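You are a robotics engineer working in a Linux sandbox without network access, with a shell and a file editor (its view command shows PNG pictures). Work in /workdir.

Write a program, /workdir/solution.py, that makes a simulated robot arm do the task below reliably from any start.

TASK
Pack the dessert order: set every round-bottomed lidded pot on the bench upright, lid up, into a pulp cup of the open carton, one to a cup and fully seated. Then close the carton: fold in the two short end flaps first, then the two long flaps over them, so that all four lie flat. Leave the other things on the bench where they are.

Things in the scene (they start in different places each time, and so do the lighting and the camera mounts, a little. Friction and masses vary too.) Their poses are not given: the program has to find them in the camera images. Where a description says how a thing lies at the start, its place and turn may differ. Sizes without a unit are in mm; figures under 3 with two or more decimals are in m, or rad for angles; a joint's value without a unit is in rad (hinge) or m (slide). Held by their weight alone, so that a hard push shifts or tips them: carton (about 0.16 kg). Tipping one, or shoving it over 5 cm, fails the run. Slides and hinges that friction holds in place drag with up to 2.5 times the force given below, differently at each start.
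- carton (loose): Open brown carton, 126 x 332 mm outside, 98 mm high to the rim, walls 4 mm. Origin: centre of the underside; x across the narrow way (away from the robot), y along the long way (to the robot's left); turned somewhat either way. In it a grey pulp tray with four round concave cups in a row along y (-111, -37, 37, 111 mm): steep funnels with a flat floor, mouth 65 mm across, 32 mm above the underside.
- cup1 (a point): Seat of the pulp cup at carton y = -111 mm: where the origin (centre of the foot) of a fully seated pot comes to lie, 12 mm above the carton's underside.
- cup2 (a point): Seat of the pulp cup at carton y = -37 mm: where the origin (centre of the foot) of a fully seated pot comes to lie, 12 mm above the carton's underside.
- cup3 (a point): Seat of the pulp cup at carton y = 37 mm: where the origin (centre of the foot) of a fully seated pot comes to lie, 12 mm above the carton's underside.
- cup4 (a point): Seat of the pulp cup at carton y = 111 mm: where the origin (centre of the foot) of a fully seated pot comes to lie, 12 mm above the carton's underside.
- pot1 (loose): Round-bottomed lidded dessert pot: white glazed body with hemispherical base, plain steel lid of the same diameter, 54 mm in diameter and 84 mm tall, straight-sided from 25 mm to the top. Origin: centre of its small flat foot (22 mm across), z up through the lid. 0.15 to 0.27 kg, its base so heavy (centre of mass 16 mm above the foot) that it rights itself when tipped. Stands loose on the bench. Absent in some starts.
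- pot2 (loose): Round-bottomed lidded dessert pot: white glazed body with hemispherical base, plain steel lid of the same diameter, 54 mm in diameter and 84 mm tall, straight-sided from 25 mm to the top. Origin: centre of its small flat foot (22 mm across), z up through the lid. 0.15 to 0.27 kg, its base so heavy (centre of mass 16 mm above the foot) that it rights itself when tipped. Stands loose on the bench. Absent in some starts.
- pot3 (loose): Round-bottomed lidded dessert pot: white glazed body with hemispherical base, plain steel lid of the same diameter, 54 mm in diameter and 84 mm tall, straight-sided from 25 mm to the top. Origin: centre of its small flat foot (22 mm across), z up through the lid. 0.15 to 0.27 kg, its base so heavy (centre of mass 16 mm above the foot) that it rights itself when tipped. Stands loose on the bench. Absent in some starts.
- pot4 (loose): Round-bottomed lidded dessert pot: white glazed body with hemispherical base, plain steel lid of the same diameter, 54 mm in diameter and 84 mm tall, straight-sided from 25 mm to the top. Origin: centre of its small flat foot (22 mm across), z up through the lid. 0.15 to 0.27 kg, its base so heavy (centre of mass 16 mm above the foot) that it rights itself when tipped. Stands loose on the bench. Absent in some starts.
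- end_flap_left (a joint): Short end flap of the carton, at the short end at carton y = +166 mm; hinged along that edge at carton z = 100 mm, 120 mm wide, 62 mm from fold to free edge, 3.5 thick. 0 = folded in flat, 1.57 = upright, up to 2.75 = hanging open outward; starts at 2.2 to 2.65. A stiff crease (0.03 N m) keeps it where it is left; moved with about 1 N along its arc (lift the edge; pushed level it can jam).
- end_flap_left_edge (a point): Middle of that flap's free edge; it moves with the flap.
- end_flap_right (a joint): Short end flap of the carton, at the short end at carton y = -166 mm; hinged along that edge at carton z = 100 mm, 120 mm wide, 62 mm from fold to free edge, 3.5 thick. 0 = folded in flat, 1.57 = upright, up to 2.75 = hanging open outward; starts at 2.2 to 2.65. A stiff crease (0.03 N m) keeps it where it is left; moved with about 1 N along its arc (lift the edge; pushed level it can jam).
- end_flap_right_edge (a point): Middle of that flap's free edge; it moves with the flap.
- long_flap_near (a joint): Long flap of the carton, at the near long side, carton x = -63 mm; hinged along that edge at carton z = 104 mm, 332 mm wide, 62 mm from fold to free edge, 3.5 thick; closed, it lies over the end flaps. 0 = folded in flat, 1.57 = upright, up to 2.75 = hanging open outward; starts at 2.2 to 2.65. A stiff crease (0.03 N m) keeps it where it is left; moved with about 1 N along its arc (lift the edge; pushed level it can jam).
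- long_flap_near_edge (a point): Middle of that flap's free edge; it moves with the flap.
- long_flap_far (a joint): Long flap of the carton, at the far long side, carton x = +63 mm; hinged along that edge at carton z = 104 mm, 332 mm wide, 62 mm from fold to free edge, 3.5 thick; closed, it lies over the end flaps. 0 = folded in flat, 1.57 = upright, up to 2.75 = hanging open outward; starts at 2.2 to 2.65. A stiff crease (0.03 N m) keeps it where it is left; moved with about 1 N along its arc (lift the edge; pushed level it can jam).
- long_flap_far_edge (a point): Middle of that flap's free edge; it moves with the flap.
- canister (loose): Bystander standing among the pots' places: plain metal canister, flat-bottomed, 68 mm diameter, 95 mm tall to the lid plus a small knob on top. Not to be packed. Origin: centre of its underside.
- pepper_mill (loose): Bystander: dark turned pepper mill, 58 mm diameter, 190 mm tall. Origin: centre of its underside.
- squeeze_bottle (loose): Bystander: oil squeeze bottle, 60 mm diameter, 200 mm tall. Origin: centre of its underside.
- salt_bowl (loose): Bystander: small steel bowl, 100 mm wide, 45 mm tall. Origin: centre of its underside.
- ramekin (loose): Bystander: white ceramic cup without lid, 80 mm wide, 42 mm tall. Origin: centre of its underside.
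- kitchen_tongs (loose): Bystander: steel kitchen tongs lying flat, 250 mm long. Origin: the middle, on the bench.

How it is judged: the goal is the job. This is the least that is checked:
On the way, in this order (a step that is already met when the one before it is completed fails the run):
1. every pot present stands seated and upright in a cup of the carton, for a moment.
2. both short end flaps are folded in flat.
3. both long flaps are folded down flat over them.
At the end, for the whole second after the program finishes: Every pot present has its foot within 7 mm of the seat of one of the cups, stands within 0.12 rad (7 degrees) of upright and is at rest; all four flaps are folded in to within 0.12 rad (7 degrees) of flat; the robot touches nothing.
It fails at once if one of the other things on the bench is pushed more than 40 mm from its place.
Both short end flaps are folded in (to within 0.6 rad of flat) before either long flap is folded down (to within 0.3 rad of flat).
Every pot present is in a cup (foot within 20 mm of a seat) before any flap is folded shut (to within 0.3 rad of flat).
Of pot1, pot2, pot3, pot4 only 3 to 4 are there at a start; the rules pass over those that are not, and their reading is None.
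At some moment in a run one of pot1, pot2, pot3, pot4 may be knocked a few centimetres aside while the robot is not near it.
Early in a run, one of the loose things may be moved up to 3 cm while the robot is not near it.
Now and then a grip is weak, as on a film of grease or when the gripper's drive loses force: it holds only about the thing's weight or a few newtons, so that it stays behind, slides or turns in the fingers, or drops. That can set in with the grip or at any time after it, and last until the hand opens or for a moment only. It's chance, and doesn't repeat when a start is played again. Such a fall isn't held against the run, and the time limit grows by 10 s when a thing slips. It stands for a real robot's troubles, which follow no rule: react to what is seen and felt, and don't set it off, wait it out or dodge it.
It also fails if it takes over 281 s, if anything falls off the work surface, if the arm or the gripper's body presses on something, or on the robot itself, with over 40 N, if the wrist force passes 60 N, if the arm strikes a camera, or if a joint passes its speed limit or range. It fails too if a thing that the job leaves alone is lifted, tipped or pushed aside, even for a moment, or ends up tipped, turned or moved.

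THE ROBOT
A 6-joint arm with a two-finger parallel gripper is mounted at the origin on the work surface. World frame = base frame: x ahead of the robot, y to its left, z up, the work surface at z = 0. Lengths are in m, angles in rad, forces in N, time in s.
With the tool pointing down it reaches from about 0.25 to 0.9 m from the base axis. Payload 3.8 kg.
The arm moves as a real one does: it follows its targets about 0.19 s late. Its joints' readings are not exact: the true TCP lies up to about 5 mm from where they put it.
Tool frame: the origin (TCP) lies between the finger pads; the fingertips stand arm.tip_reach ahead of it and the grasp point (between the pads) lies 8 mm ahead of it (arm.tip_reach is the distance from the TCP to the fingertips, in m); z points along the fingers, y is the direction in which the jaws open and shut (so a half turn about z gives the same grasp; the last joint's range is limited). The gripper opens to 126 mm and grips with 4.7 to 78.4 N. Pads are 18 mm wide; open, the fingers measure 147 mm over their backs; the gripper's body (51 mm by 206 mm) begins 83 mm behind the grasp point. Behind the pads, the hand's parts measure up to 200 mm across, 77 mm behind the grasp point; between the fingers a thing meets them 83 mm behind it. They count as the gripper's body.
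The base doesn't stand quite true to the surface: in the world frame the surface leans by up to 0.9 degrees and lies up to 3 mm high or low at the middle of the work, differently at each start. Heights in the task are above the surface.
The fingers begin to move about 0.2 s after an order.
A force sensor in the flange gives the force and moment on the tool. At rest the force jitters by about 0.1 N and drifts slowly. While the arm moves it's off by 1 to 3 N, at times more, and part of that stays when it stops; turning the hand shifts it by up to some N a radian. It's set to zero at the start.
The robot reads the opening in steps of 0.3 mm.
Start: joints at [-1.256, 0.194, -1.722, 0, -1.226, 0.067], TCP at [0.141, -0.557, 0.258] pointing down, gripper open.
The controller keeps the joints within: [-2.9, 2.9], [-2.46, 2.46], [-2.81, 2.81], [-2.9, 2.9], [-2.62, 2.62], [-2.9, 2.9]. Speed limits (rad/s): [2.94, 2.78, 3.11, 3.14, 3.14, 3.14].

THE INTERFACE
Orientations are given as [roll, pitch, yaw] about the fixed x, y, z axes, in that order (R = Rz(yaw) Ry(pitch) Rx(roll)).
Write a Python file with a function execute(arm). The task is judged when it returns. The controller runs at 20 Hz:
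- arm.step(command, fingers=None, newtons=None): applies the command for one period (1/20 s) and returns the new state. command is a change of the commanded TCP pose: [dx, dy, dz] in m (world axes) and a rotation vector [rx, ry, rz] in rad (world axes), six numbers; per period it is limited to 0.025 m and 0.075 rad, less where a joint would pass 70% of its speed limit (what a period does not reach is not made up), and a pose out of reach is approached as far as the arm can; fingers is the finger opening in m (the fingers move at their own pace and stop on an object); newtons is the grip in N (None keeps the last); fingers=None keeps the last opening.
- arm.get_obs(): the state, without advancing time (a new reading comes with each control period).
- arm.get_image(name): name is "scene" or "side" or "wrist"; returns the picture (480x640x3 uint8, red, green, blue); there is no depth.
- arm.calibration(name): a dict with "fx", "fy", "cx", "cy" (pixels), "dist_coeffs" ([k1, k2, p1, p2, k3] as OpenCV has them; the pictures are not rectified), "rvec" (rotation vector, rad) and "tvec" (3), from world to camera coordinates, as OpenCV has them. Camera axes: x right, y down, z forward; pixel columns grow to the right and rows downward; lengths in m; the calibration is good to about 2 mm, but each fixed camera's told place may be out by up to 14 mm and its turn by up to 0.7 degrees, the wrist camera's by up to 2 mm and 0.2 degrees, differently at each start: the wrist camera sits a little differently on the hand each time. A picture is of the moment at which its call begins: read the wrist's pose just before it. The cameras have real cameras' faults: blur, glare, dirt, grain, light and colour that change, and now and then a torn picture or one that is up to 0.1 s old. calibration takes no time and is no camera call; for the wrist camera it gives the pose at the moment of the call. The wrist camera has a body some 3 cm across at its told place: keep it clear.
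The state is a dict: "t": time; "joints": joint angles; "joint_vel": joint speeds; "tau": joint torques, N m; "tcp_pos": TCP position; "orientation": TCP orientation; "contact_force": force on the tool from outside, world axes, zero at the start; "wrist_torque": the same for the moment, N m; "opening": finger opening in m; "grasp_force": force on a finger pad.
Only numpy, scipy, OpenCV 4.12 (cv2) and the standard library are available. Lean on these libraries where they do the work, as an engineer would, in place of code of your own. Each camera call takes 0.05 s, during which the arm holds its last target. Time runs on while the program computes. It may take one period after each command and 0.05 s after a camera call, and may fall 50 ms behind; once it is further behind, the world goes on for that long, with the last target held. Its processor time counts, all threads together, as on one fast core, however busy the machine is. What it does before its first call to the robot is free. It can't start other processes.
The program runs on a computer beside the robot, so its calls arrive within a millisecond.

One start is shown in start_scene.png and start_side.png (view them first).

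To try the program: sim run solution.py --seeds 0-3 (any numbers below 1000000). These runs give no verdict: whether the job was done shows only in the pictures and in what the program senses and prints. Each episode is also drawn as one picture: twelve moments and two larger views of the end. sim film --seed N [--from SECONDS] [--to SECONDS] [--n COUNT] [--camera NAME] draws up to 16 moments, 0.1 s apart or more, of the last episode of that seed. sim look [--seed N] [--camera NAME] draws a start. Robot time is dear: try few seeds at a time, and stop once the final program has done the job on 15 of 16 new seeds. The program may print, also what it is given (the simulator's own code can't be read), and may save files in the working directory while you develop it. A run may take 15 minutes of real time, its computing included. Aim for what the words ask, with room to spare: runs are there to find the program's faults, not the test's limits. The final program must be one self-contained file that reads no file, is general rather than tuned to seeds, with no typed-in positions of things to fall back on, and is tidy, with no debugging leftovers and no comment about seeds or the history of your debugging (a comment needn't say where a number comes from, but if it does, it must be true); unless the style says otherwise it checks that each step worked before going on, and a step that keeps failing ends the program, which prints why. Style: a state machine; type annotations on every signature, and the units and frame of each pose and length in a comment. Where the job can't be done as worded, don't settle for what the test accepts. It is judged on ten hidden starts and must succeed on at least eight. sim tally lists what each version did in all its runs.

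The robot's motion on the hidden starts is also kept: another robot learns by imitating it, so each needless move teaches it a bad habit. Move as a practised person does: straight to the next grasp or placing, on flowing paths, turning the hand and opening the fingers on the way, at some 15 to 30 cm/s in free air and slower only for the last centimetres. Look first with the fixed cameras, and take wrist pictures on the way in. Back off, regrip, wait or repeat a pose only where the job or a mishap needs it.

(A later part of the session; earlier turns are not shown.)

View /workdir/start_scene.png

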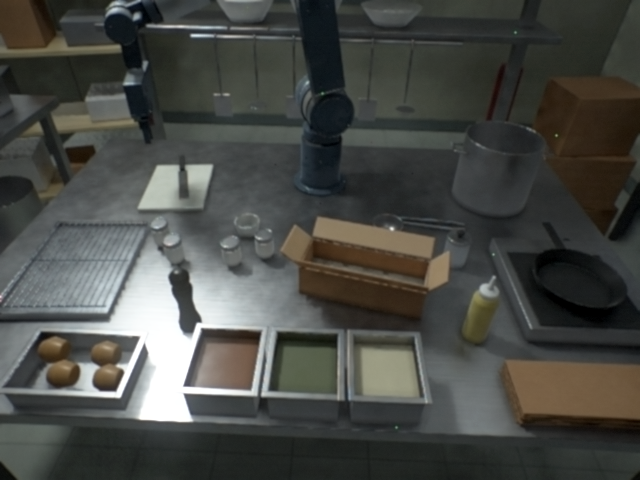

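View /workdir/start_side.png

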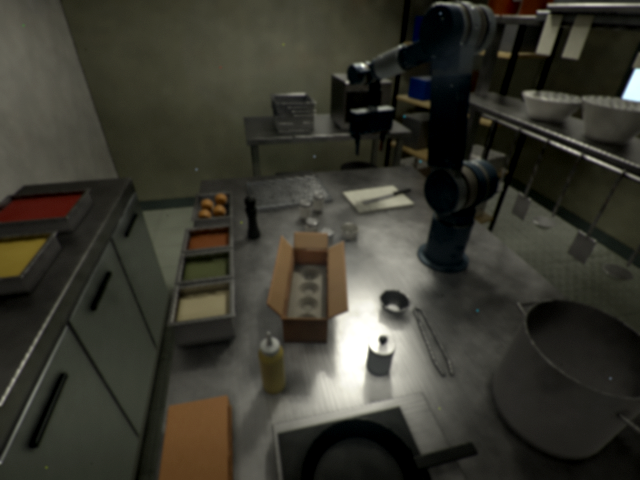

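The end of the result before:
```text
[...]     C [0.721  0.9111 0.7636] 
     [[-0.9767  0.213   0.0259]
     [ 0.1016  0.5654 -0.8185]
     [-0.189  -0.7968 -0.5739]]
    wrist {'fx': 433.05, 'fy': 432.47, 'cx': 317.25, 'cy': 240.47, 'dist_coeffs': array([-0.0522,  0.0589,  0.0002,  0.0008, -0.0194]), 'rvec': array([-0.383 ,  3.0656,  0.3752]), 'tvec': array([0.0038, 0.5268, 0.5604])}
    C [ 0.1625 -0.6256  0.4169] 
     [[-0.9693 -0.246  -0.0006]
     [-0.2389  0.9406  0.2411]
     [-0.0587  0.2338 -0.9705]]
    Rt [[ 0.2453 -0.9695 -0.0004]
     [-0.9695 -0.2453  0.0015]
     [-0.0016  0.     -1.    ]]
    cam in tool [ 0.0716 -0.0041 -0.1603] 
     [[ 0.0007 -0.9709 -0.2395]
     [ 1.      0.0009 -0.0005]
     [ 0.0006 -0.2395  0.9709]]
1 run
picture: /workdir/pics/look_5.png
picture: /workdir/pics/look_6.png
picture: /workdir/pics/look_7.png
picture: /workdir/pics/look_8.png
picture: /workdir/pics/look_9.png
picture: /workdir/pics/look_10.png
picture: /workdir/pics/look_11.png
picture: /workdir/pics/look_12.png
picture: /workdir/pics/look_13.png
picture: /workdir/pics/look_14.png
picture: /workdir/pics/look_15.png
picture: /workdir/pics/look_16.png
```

```bash
cd /workdir; python3 -c "
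import cv2,numpy as np
ims=[cv2.imread(f'pics/look_{i}.png')[170:350,110:530] for i in range(5,17)]
ims=[cv2.resize(i,None,fx=1.5,fy=1.5,interpolation=cv2.INTER_CUBIC) for i in ims]
cv2.imwrite('m.png',np.vstack([np.hstack(ims[i:i+3]) for i in range(0,12,3)]))"
```

View /workdir/m.png

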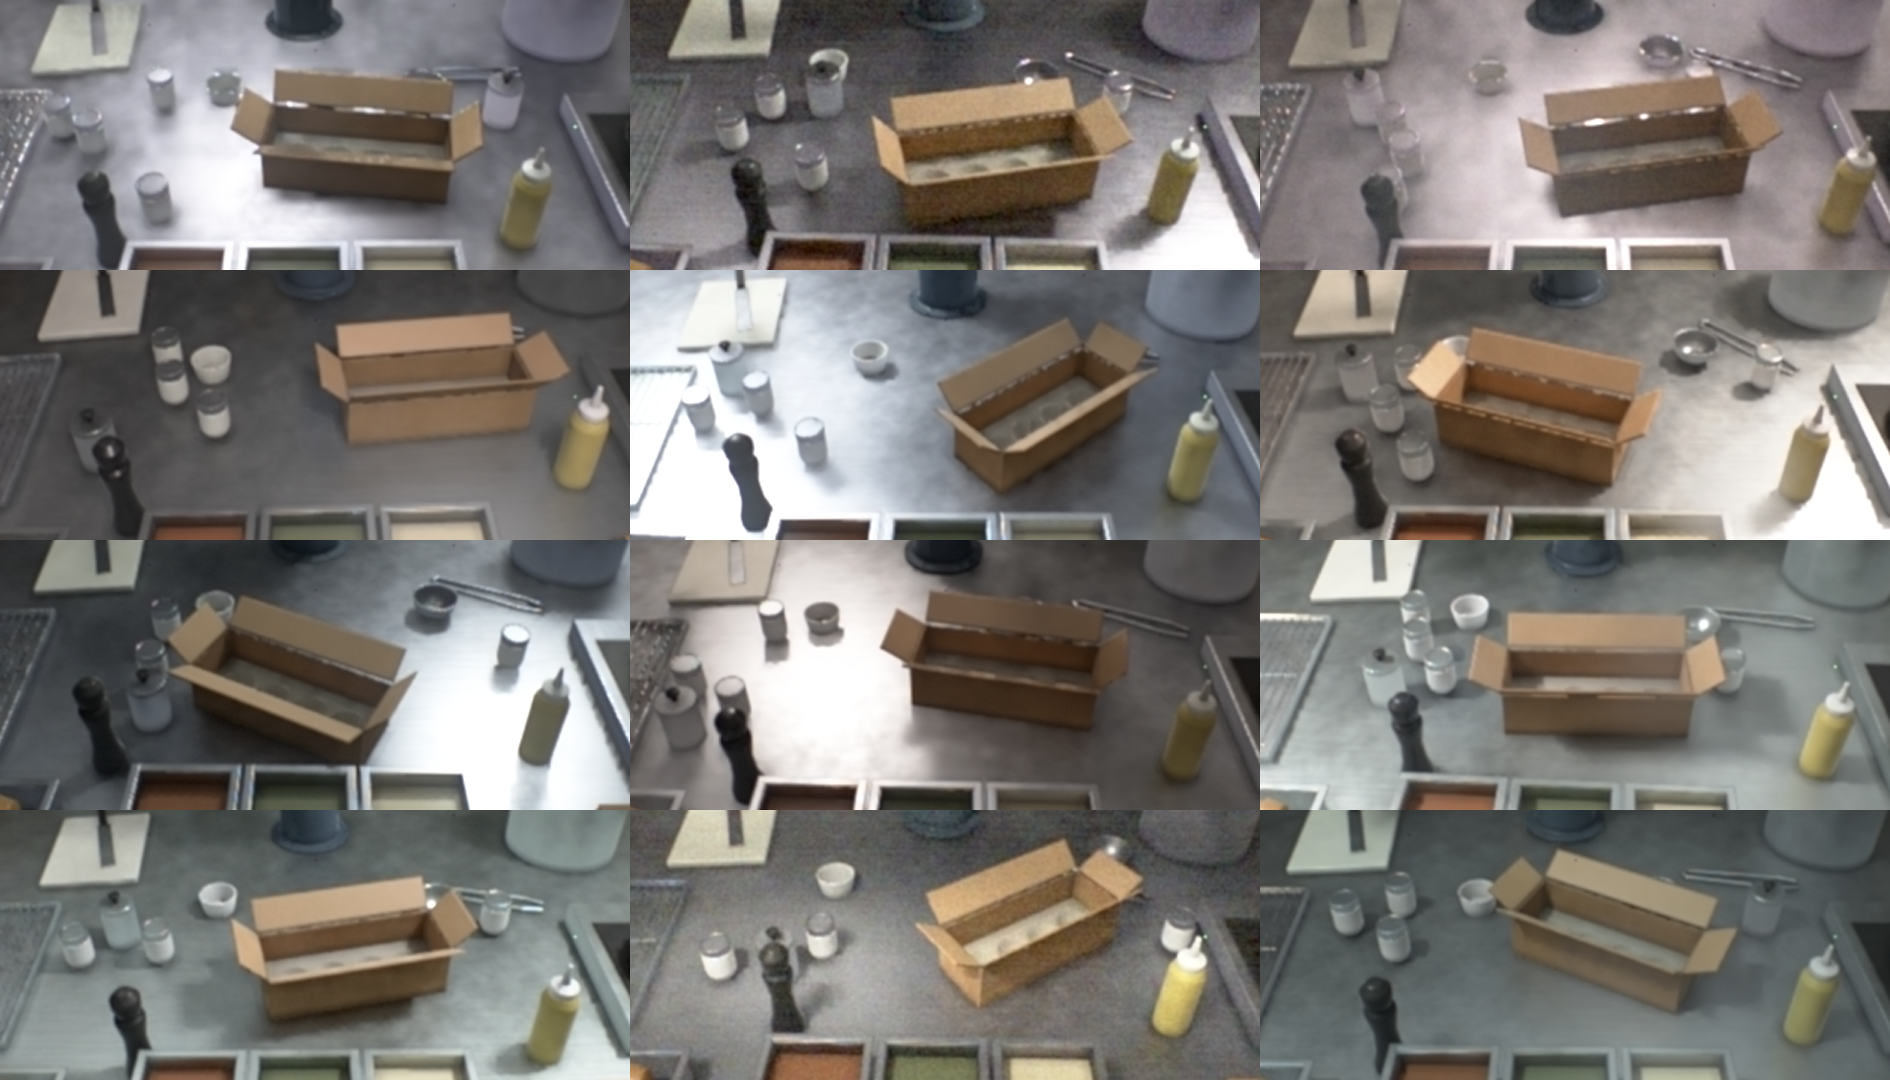

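```bash
cd /workdir; cat > probe1.py <<'E'
import numpy as np, cv2, pickle
from scipy.spatial.transform import Rotation as R
def execute(arm):
    rec=[]
    def snap(n,tag=''):
        o=arm.get_obs(); c=arm.calibration(n); rec.append(dict(name=n,tag=tag,obs=o,cal=c,img=arm.get_image(n)))
    for n in ('scene','side','scene','side','wrist'): snap(n)
    o=arm.get_obs(); p=np.array(o['tcp_pos']); r=R.from_euler('xyz',o['orientation'])
    log=[]
    def go(q,yaw,v=0.22,every=6):
        nonlocal p,r
        r1=R.from_euler('xyz',[np.pi,0,yaw]); d=np.array(q)-p; w=(r1*r.inv()).as_rotvec()
        n=int(np.linalg.norm(d)/v/0.05*1.3)+3
        s=np.linspace(0,1,n+1); s=s*s*(3-2*s)
        for i,ds in enumerate(np.diff(s)):
            o=arm.step(np.r_[d*ds,w*ds]); p=p+d*ds; log.append((o['t'],p.copy(),o['tcp_pos'],o['contact_force']))
            if i%every==every-1: snap('wrist','move')
        r=r1
        for i in range(6):
            o=arm.step(np.zeros(6)); log.append((o['t'],p.copy(),o['tcp_pos'],o['contact_force']))
        snap('wrist','still')
    go([0.48,-0.38,0.32],-np.pi/2)
    go([0.50,-0.28,0.25],-np.pi/2)
    go([0.54,-0.02,0.30],-np.pi/2)
    go([0.45,0.27,0.28],-np.pi/2)
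    key=int(abs(rec[0]['cal']['tvec'][0])*1e7)
    pickle.dump((rec,log),open(f'data/p1_{key}.pkl','wb')); print(key,len(rec))
E
sim run probe1.py --seeds 0-7 | tee p1.log
```

```text
seed 0: ran (10.85 s)
  peaks (forces smoothed over 0.04 s; joint_speed as a share of its limit): {'wrist_N': 1.32, 'joint_speed': 0.17}
  printed:
    130385 30
seed 1: ran (10.85 s)
  peaks (forces smoothed over 0.04 s; joint_speed as a share of its limit): {'wrist_N': 1.36, 'joint_speed': 0.17}
  printed:
    311387 30
seed 2: ran (10.85 s)
  peaks (forces smoothed over 0.04 s; joint_speed as a share of its limit): {'wrist_N': 1.34, 'joint_speed': 0.17}
  printed:
    22136 30
seed 3: ran (10.85 s)
  peaks (forces smoothed over 0.04 s; joint_speed as a share of its limit): {'wrist_N': 1.39, 'joint_speed': 0.17}
  printed:
    72550 30
seed 4: ran (10.85 s)
  peaks (forces smoothed over 0.04 s; joint_speed as a share of its limit): {'wrist_N': 1.37, 'joint_speed': 0.17}
  printed:
    237556 30
seed 5: ran (10.85 s)
  peaks (forces smoothed over 0.04 s; joint_speed as a share of its limit): {'wrist_N': 1.36, 'joint_speed': 0.17}
  printed:
    112749 30
seed 6: ran (10.85 s)
  peaks (forces smoothed over 0.04 s; joint_speed as a share of its limit): {'wrist_N': 1.33, 'joint_speed': 0.17}
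  printed:
    195290 30
seed 7: ran (10.85 s)
  peaks (forces smoothed over 0.04 s; joint_speed as a share of its limit): {'wrist_N': 1.36, 'joint_speed': 0.17}
  printed:
    124358 30
seed 0 drawn, picture: /workdir/pics/film_9_0.png
seed 1 drawn, picture: /workdir/pics/film_9_1.png
seed 2 drawn, picture: /workdir/pics/film_9_2.png
seed 3 drawn, picture: /workdir/pics/film_9_3.png
seed 4 drawn, picture: /workdir/pics/film_9_4.png
seed 5 drawn, picture: /workdir/pics/film_9_5.png
seed 6 drawn, picture: /workdir/pics/film_9_6.png
seed 7 drawn, picture: /workdir/pics/film_9_7.png
8 run
```

```bash
cd /workdir; i=0; for k in 130385 311387 22136 72550 237556 112749 195290 124358; do mv data/p1_$k.pkl data/s$i.pkl; i=$((i+1)); done
python3 -c "
import cv2,numpy as np,pickle
S=[[r['img'][:380,:,::-1] for r in pickle.load(open(f'data/s{i}.pkl','rb'))[0] if r['tag']=='still'] for i in range(8)]
for k,n in ((0,'a'),(2,'b')):
  L=[s[k] for s in S]+[S[1][3 if k else 1]]
  cv2.imwrite(f'm{n}.png',np.vstack([np.hstack(L[i:i+3]) for i in (0,3,6)]))
"
```

View /workdir/ma.png

View /workdir/mb.png

View /workdir/pics/film_9_1.png

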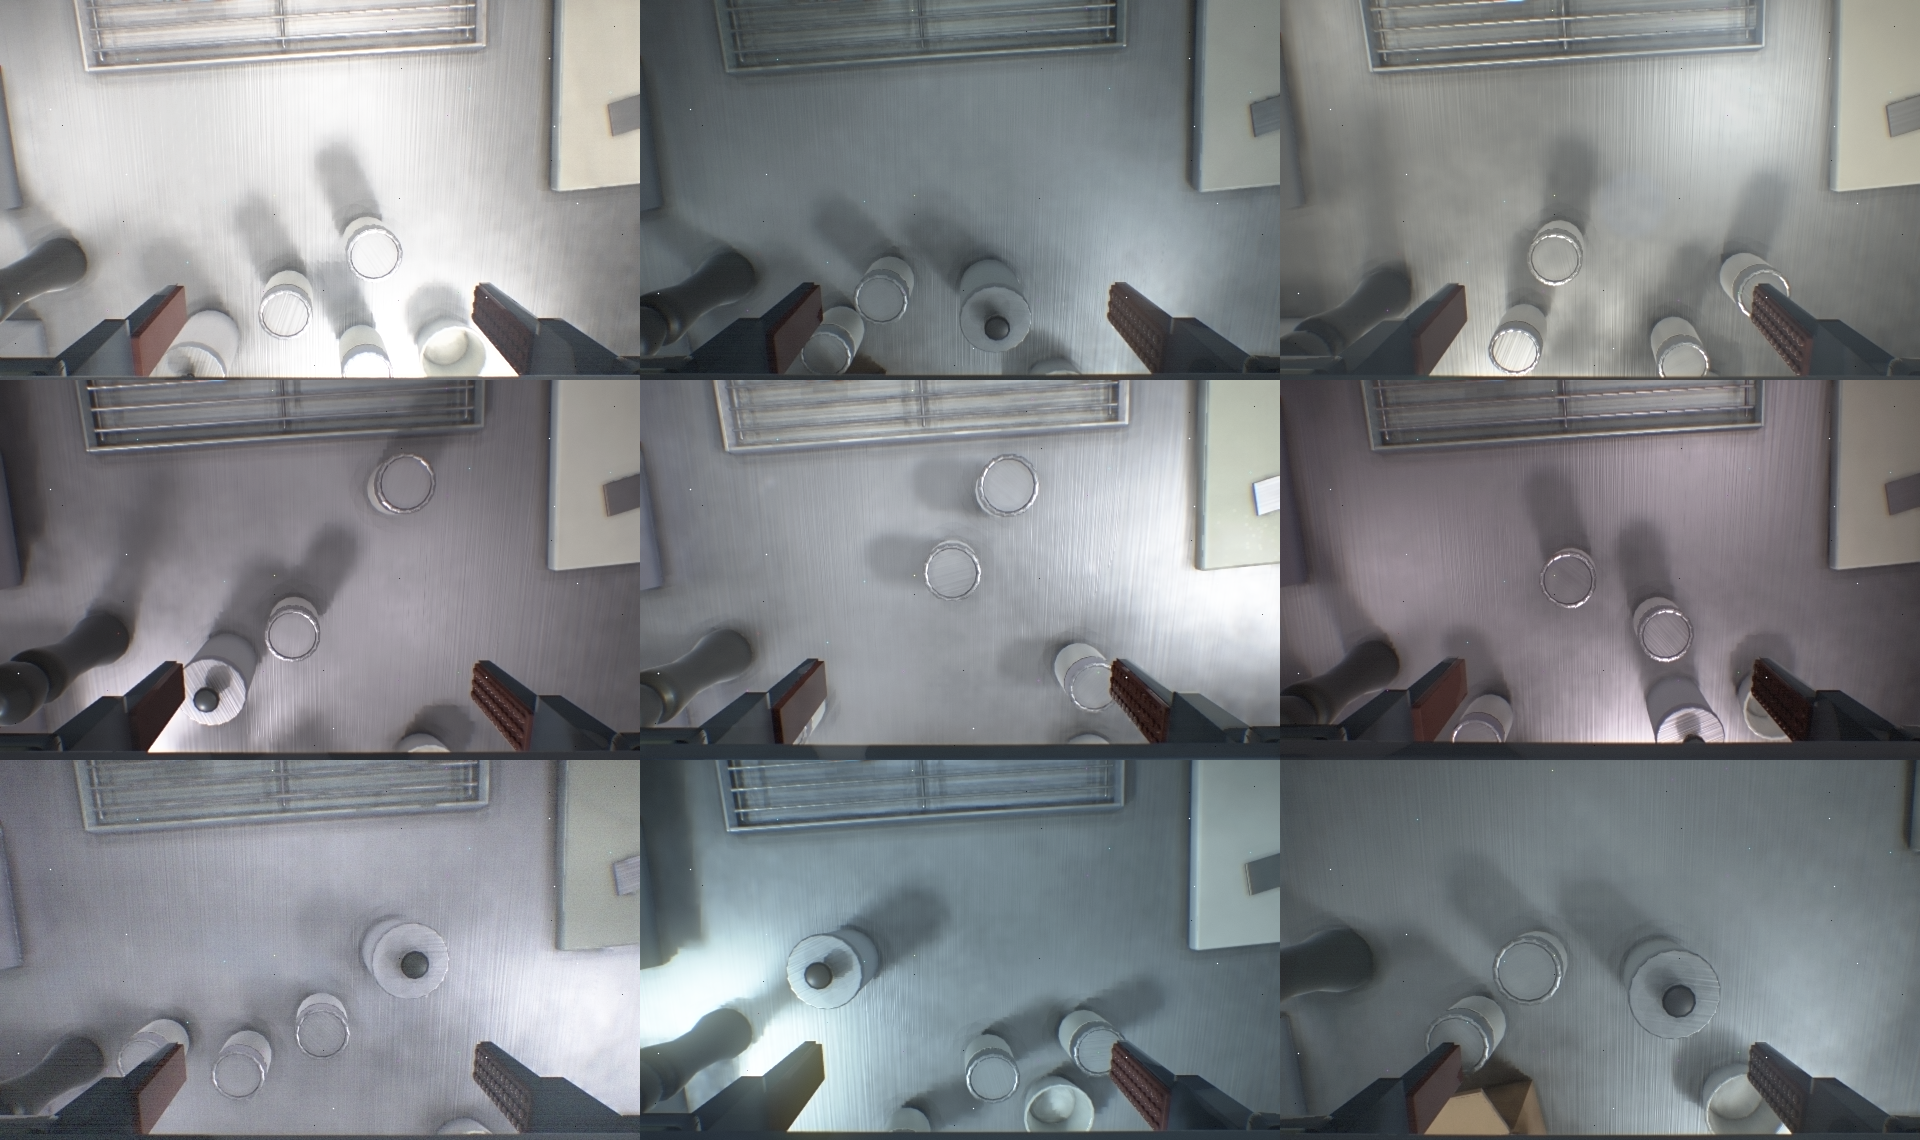

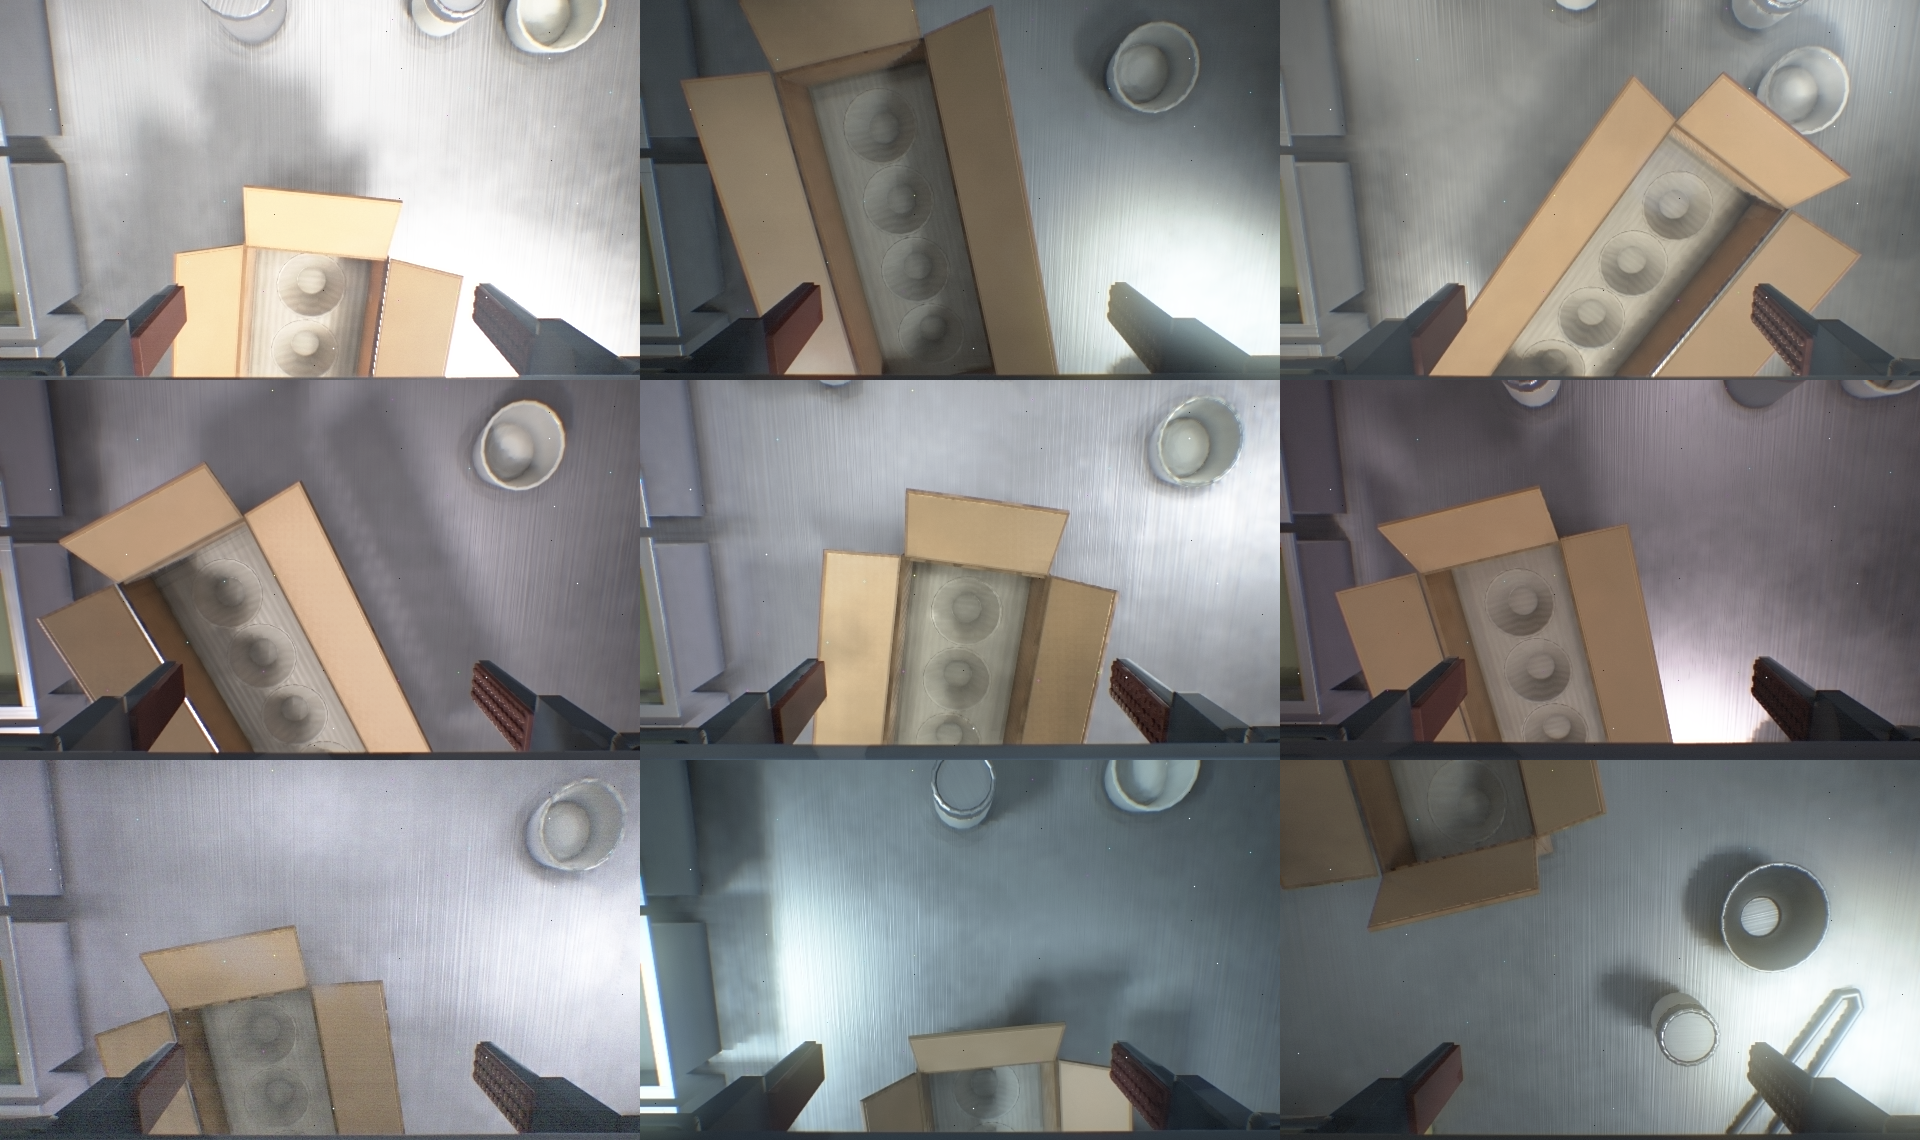

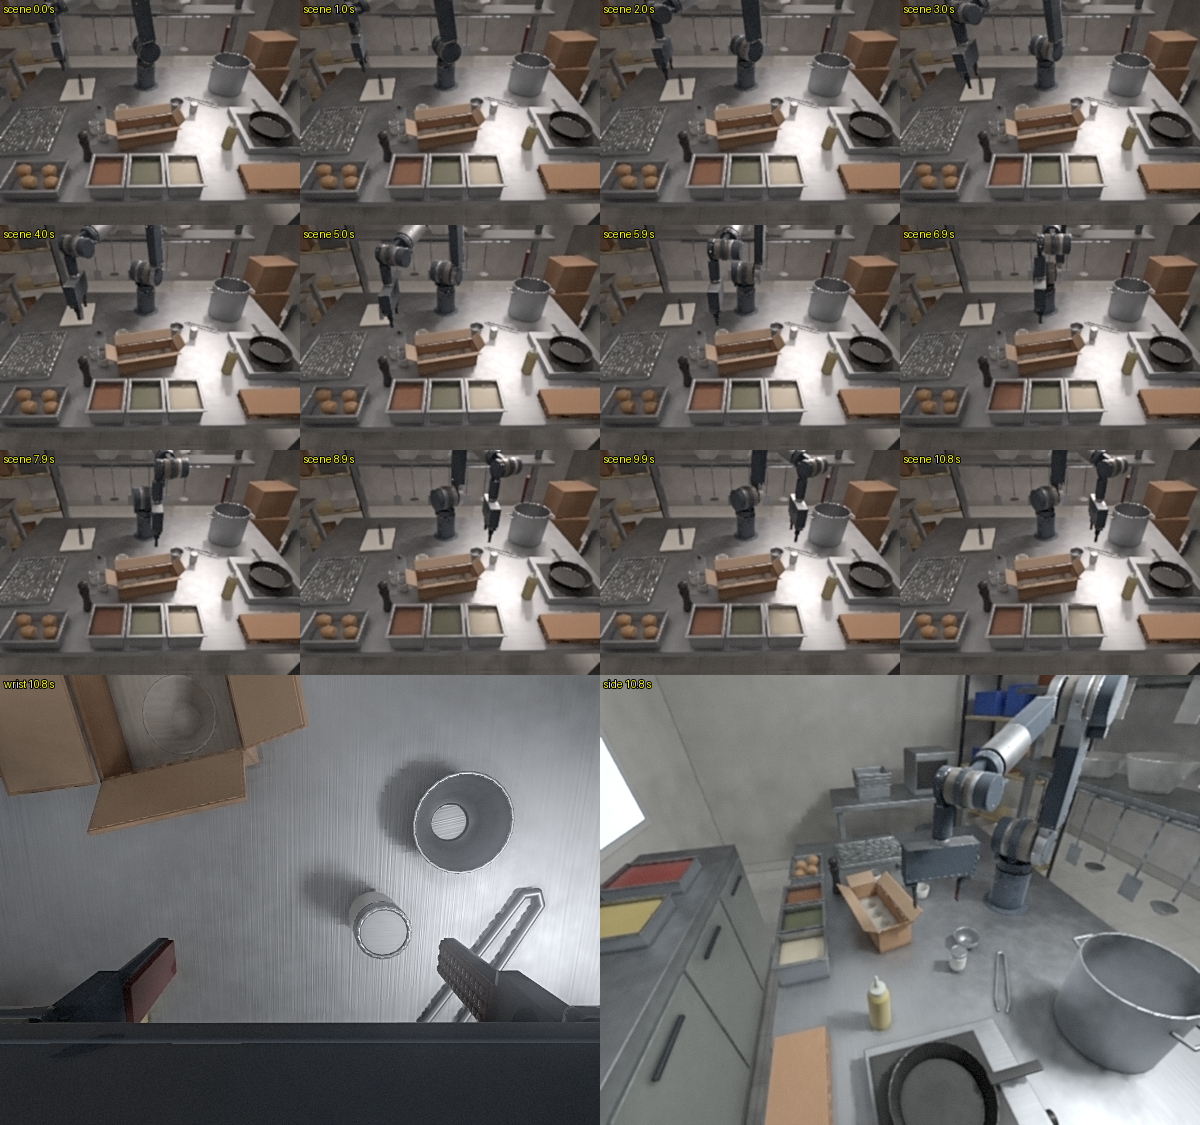

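```bash
cd /workdir; python3 -c "
import cv2,numpy as np,pickle
np.set_printoptions(precision=4,suppress=True,linewidth=150)
D=[pickle.load(open(f'data/s{i}.pkl','rb')) for i in range(8)]
rows=[]
for i in range(8):
  r=D[i][0]
  a=cv2.resize(r[0]['img'][180:330,120:520,::-1],(640,240),interpolation=cv2.INTER_CUBIC)
  b=cv2.resize(r[1]['img'][170:410,200:460,::-1],(260,240),interpolation=cv2.INTER_CUBIC)
  rows.append(np.hstack([a,b]))
cv2.imwrite('ma.png',np.hstack([np.vstack(rows[:4]),np.vstack(rows[4:])]))
L=[r['img'][:380,:,::-1] for r in D[5][0] if r['name']=='wrist'][4:16]
cv2.imwrite('mb.png',np.vstack([np.hstack(L[i:i+3]) for i in (0,3,6,9)]))
for t,p,q,f in D[0][1][:70]: print(round(t,2),p,q,f)
from scipy.spatial.transform import Rotation as R
for i in (0,1):
 for r in D[i][0]:
  if r['name']=='wrist' and r['tag']=='still':
    c=r['cal'];o=r['obs'];Rm=R.from_rotvec(c['rvec']).as_matrix(); C=-Rm.T@np.array(c['tvec']);Rt=R.from_euler('xyz',o['orientation']).as_matrix()
    print(Rt.T@(C-o['tcp_pos']),o['joints'],o['contact_force'])
"
```

View /workdir/ma.png

View /workdir/mb.png

```text
0.3 [ 0.1415 -0.5572  0.2572] [ 0.1411 -0.5575  0.2572] [-0.2128 -0.0603 -0.2217]
0.35 [ 0.1428 -0.5566  0.2575] [ 0.1411 -0.5575  0.2572] [ 0.1002  0.262  -0.1163]
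0.4 [ 0.1449 -0.5555  0.2579] [ 0.1411 -0.5575  0.2572] [ 0.0474  0.0751 -0.0136]
0.45 [ 0.1477 -0.554   0.2584] [ 0.1411 -0.5575  0.2572] [ 0.1535 -0.1682  0.1137]
0.5 [ 0.1513 -0.5521  0.2591] [ 0.1415 -0.5574  0.2574] [-0.6435 -0.3039 -0.3607]
0.55 [ 0.1556 -0.5498  0.2599] [ 0.143  -0.557   0.2581] [-0.9585 -0.1788 -1.3221]
0.65 [ 0.1606 -0.5472  0.2608] [ 0.149  -0.5557  0.2604] [-0.4505  0.8549  0.086 ]
0.7 [ 0.1662 -0.5443  0.2618] [ 0.1525 -0.5549  0.2617] [-1.4261 -0.1113 -0.3795]
0.75 [ 0.1723 -0.5411  0.263 ] [ 0.1561 -0.5536  0.2629] [-1.435  -1.0093  0.8298]
0.8 [ 0.1791 -0.5376  0.2642] [ 0.1601 -0.5512  0.2637] [-1.2301  0.0285 -0.2953]
0.85 [ 0.1863 -0.5338  0.2656] [ 0.1649 -0.548   0.2641] [-0.2589 -1.4182  0.0103]
0.9 [ 0.194  -0.5297  0.267 ] [ 0.1703 -0.5444  0.2645] [-1.0194 -0.6607 -0.6634]
1.0 [ 0.2022 -0.5255  0.2685] [ 0.1828 -0.5372  0.2662] [ 0.5927  0.3884 -1.1153]
1.05 [ 0.2107 -0.521   0.2701] [ 0.1885 -0.5342  0.2672] [-0.2264 -0.1198 -0.1797]
1.1 [ 0.2197 -0.5163  0.2717] [ 0.1941 -0.5311  0.2683] [-0.3429 -0.3018 -0.721 ]
1.15 [ 0.2289 -0.5115  0.2735] [ 0.2005 -0.5278  0.2694] [ 0.2042 -0.3316 -0.5174]
1.2 [ 0.2385 -0.5065  0.2752] [ 0.2077 -0.5239  0.2707] [ 0.7714  0.7966 -1.0099]
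1.25 [ 0.2483 -0.5013  0.277 ] [ 0.2158 -0.5197  0.2722] [-0.6253 -0.3231 -0.2371]
1.35 [ 0.2583 -0.4961  0.2789] [ 0.233  -0.5105  0.2751] [ 0.5085  0.7556 -1.5484]
1.4 [ 0.2686 -0.4907  0.2808] [ 0.2403 -0.5063  0.2763] [ 0.5214  1.4536 -0.904 ]
1.45 [ 0.2789 -0.4853  0.2827] [ 0.2473 -0.502   0.2771] [-0.0575 -1.6089 -0.2244]
1.5 [ 0.2894 -0.4798  0.2847] [ 0.2548 -0.4972  0.2778] [ 0.283   0.6644 -0.2761]
1.55 [ 0.2999 -0.4743  0.2866] [ 0.2629 -0.4918  0.2784] [ 0.0103  0.2565 -0.058 ]
1.6 [ 0.3105 -0.4687  0.2886] [ 0.2718 -0.486   0.2792] [ 0.2438  1.1713 -0.3954]
1.7 [ 0.3211 -0.4632  0.2905] [ 0.2912 -0.4756  0.2824] [ 1.3907  0.1013 -0.4646]
1.75 [ 0.3317 -0.4577  0.2925] [ 0.2996 -0.4714  0.2843] [ 1.1845  0.7346 -1.0321]
1.8 [ 0.3421 -0.4522  0.2944] [ 0.3074 -0.4673  0.2862] [-0.1339 -0.0464 -0.7659]
1.85 [ 0.3525 -0.4468  0.2964] [ 0.3157 -0.4629  0.2884] [ 1.4094 -0.5542 -1.098 ]
1.9 [ 0.3627 -0.4414  0.2983] [ 0.3247 -0.4582  0.291 ] [ 1.3178 -0.7389 -0.4947]
1.95 [ 0.3728 -0.4362  0.3001] [ 0.3344 -0.4532  0.2941] [ 2.55   -0.29   -1.0672]
2.05 [ 0.3826 -0.431   0.3019] [ 0.354  -0.4433  0.2997] [3.4185 0.0212 0.1669]
2.1 [ 0.3921 -0.426   0.3037] [ 0.3621 -0.4392  0.3015] [ 1.1019 -0.3909  0.6582]
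2.15 [ 0.4014 -0.4212  0.3054] [ 0.3695 -0.4351  0.3028] [ 0.2987  0.3334 -0.9655]
2.2 [ 0.4103 -0.4165  0.3071] [ 0.3771 -0.4309  0.3041] [-0.5727 -0.8713 -0.2725]
2.25 [ 0.4189 -0.412   0.3087] [ 0.3853 -0.4265  0.3055] [ 1.4115 -0.5523  0.5458]
2.3 [ 0.427  -0.4077  0.3102] [ 0.3939 -0.422   0.3071] [1.084  0.7355 0.425 ]
2.4 [ 0.4348 -0.4037  0.3116] [ 0.4109 -0.4134  0.3104] [ 2.2458 -0.0743 -0.9587]
2.45 [ 0.442  -0.3999  0.313 ] [ 0.4177 -0.4098  0.3116] [ 1.6192  0.4981 -0.5829]
2.5 [ 0.4487 -0.3964  0.3142] [ 0.4238 -0.4065  0.3127] [ 0.9683 -0.7796 -0.5922]
2.55 [ 0.4549 -0.3931  0.3153] [ 0.4298 -0.4031  0.3138] [ 1.3369 -0.7337 -0.5334]
2.6 [ 0.4605 -0.3902  0.3164] [ 0.4361 -0.3997  0.315 ] [ 1.102  -1.3779 -0.4959]
2.65 [ 0.4654 -0.3876  0.3173] [ 0.4425 -0.3964  0.3162] [ 2.2819 -0.6459 -0.3229]
2.75 [ 0.4697 -0.3854  0.3181] [ 0.4545 -0.3905  0.3184] [ 2.4626  0.5831 -1.0231]
2.8 [ 0.4733 -0.3835  0.3188] [ 0.4593 -0.3885  0.3191] [ 2.9053 -0.6009 -1.0842]
2.85 [ 0.4762 -0.382   0.3193] [ 0.4633 -0.3869  0.3193] [ 1.9762 -1.5261  0.149 ]
2.9 [ 0.4783 -0.3809  0.3197] [ 0.4669 -0.3854  0.3194] [ 2.575  -1.2039 -0.0384]
2.95 [ 0.4796 -0.3802  0.3199] [ 0.4703 -0.3839  0.3195] [ 2.4478 -0.4385  0.1679]
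3.0 [ 0.48 -0.38  0.32] [ 0.4733 -0.3827  0.3196] [ 1.7193 -1.9014 -0.1589]
3.1 [ 0.48 -0.38  0.32] [ 0.4776 -0.3808  0.3199] [ 2.7664  0.1034 -0.0959]
3.15 [ 0.48 -0.38  0.32] [ 0.4786 -0.3803  0.32  ] [ 2.419  -0.9073 -1.0422]
3.2 [ 0.48 -0.38  0.32] [ 0.4792 -0.3801  0.3201] [ 1.8434 -1.1507 -0.2985]
3.25 [ 0.48 -0.38  0.32] [ 0.4794 -0.3799  0.3201] [ 2.1506 -1.0497 -0.0553]
3.3 [ 0.48 -0.38  0.32] [ 0.4795 -0.3799  0.3201] [ 1.9876 -0.8461 -0.3926]
3.35 [ 0.48 -0.38  0.32] [ 0.4796 -0.3799  0.3202] [ 1.8991 -0.9858  0.1853]
3.45 [ 0.4802 -0.379   0.3193] [ 0.4797 -0.3799  0.3203] [ 1.7735 -0.849  -0.3382]
3.5 [ 0.4808 -0.3762  0.3173] [ 0.4797 -0.3799  0.3203] [ 1.8275 -0.6136 -0.295 ]
3.55 [ 0.4816 -0.3718  0.3142] [ 0.48   -0.3796  0.3203] [ 1.7731 -1.3096 -0.3265]
3.6 [ 0.4828 -0.366   0.3102] [ 0.4807 -0.3787  0.3203] [ 1.0574 -1.1257 -0.9425]
3.65 [ 0.4842 -0.3591  0.3054] [ 0.4815 -0.3767  0.3195] [ 0.9435 -1.1575  0.5514]
3.7 [ 0.4857 -0.3514  0.3   ] [ 0.4828 -0.3736  0.3164] [ 2.0334 -2.0155  1.4534]
3.8 [ 0.4874 -0.3431  0.2942] [ 0.4843 -0.3626  0.3055] [ 2.8185 -1.2179 -0.1315]
3.85 [ 0.4891 -0.3344  0.2881] [ 0.4844 -0.3566  0.3009] [ 2.4439 -1.0535 -0.2267]
3.9 [ 0.4909 -0.3256  0.2819] [ 0.4854 -0.3509  0.2972] [ 2.1349 -1.8744 -1.3031]
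3.95 [ 0.4926 -0.3169  0.2758] [ 0.487  -0.3447  0.2936] [ 1.9795 -0.7875 -0.3064]
4.0 [ 0.4943 -0.3086  0.27  ] [ 0.4887 -0.3376  0.2895] [ 0.8448 -0.3791 -0.1087]
4.05 [ 0.4958 -0.3009  0.2646] [ 0.4904 -0.3297  0.2846] [ 2.3819 -1.2139  0.2404]
4.15 [ 0.4972 -0.294   0.2598] [ 0.4931 -0.3132  0.2738] [ 2.3531 -0.7003 -0.9526]
4.2 [ 0.4984 -0.2882  0.2558] [ 0.494  -0.3066  0.2693] [ 2.6239 -1.0684  0.4184]
4.25 [ 0.4992 -0.2838  0.2527] [ 0.4953 -0.3011  0.2655] [ 2.3159 -1.4871  0.5115]
4.3 [ 0.4998 -0.281   0.2507] [ 0.4968 -0.2961  0.2621] [ 2.5125 -1.0804  0.1768]
[ 0.0716 -0.004  -0.1603] [-0.6068  0.2332 -1.5483  0.0001 -1.3599  0.9642] [ 1.8991 -0.9858  0.1853]
[ 0.0716 -0.0041 -0.1603] [-0.4434  0.1949 -1.7345  0.0001 -1.2118  1.1271] [ 2.1904 -0.5881 -0.1652]
[ 0.0716 -0.0041 -0.1603] [ 0.034   0.0897 -1.751  -0.0014 -1.2992  1.605 ] [ 1.7621 -0.5247 -0.0051]
[ 0.0716 -0.0041 -0.1603] [ 0.6135  0.0712 -1.8132 -0.0014 -1.2578  2.1847] [ 2.0098 -0.9665 -0.6524]
[ 0.0716 -0.0041 -0.1603] [-0.6069  0.2336 -1.5466 -0.0003 -1.3604  0.9643] [-1.7056 -1.0355  0.0062]
[ 0.0716 -0.0041 -0.1603] [-0.4436  0.195  -1.733  -0.0016 -1.2125  1.1274] [-1.1727 -1.1631  0.4851]
[ 0.0716 -0.0041 -0.1603] [ 0.0335  0.0898 -1.7496 -0.0031 -1.3004  1.605 ] [-1.1646 -0.3376 -0.1665]
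[ 0.0716 -0.0041 -0.1603] [ 0.6129  0.0708 -1.8122 -0.0015 -1.2599  2.1846] [-1.1453 -0.6816 -0.1132]
```

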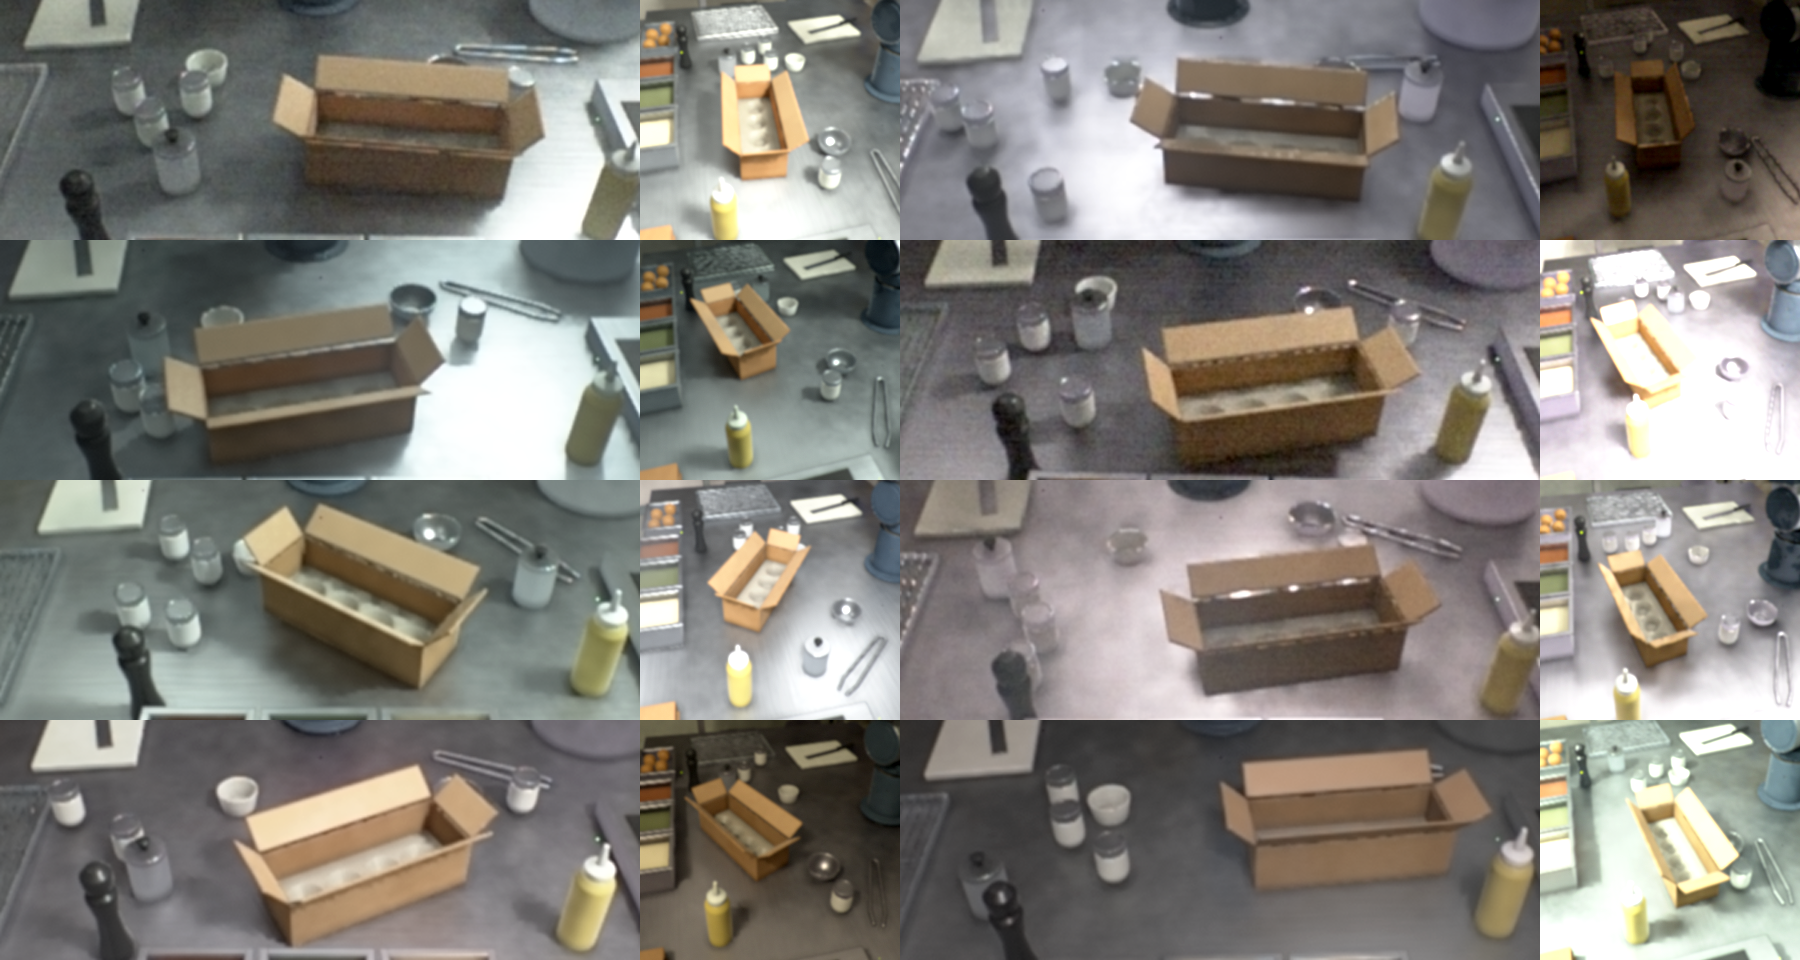

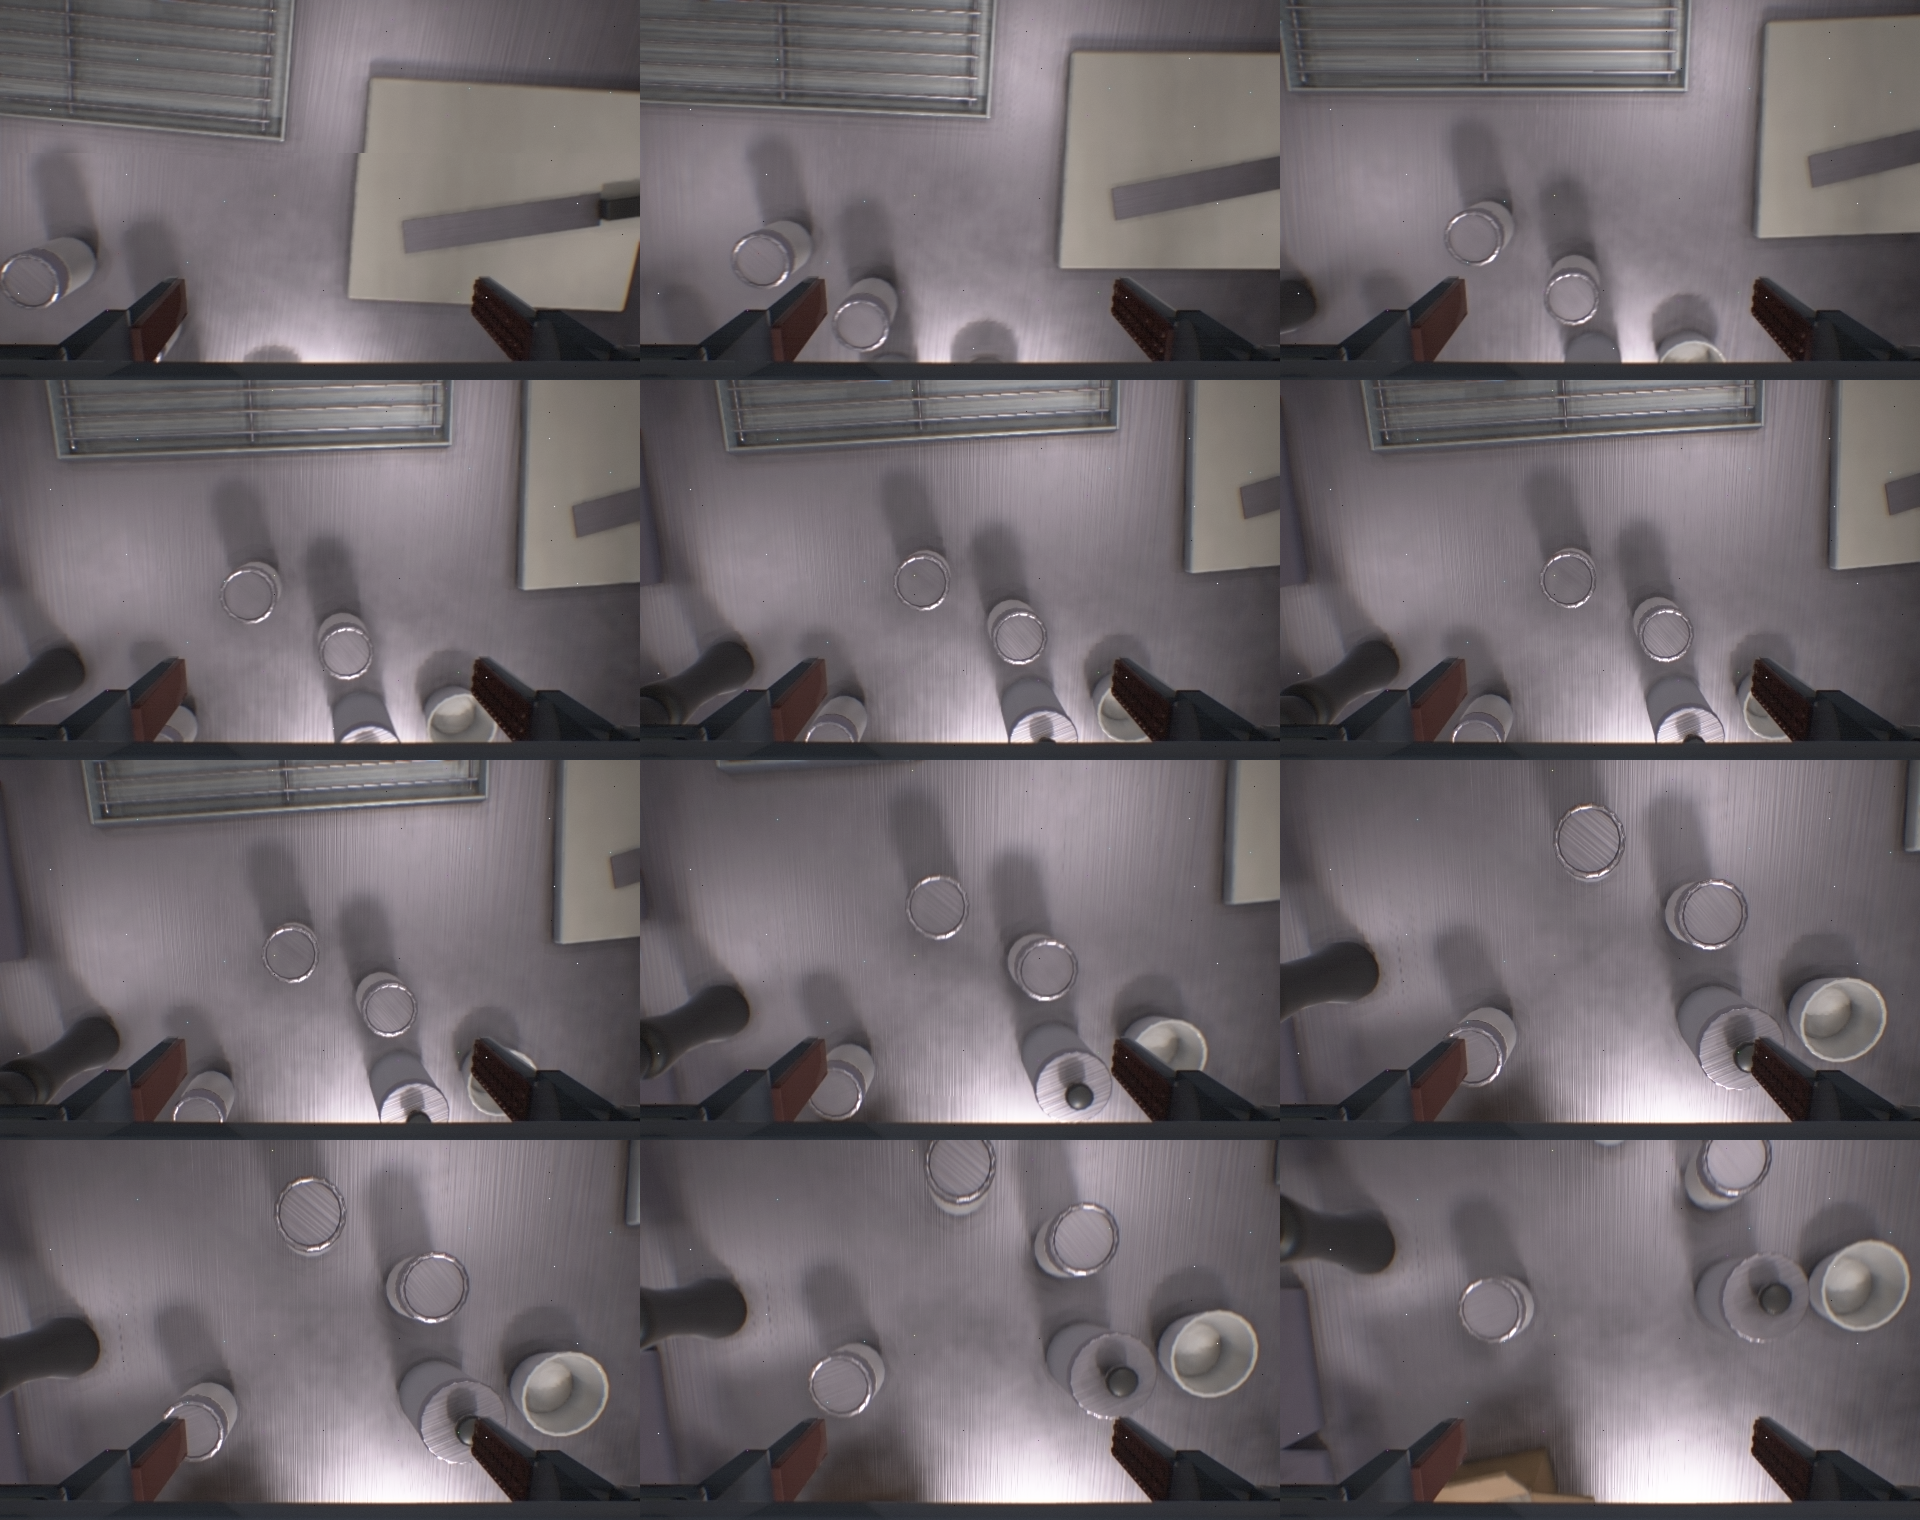

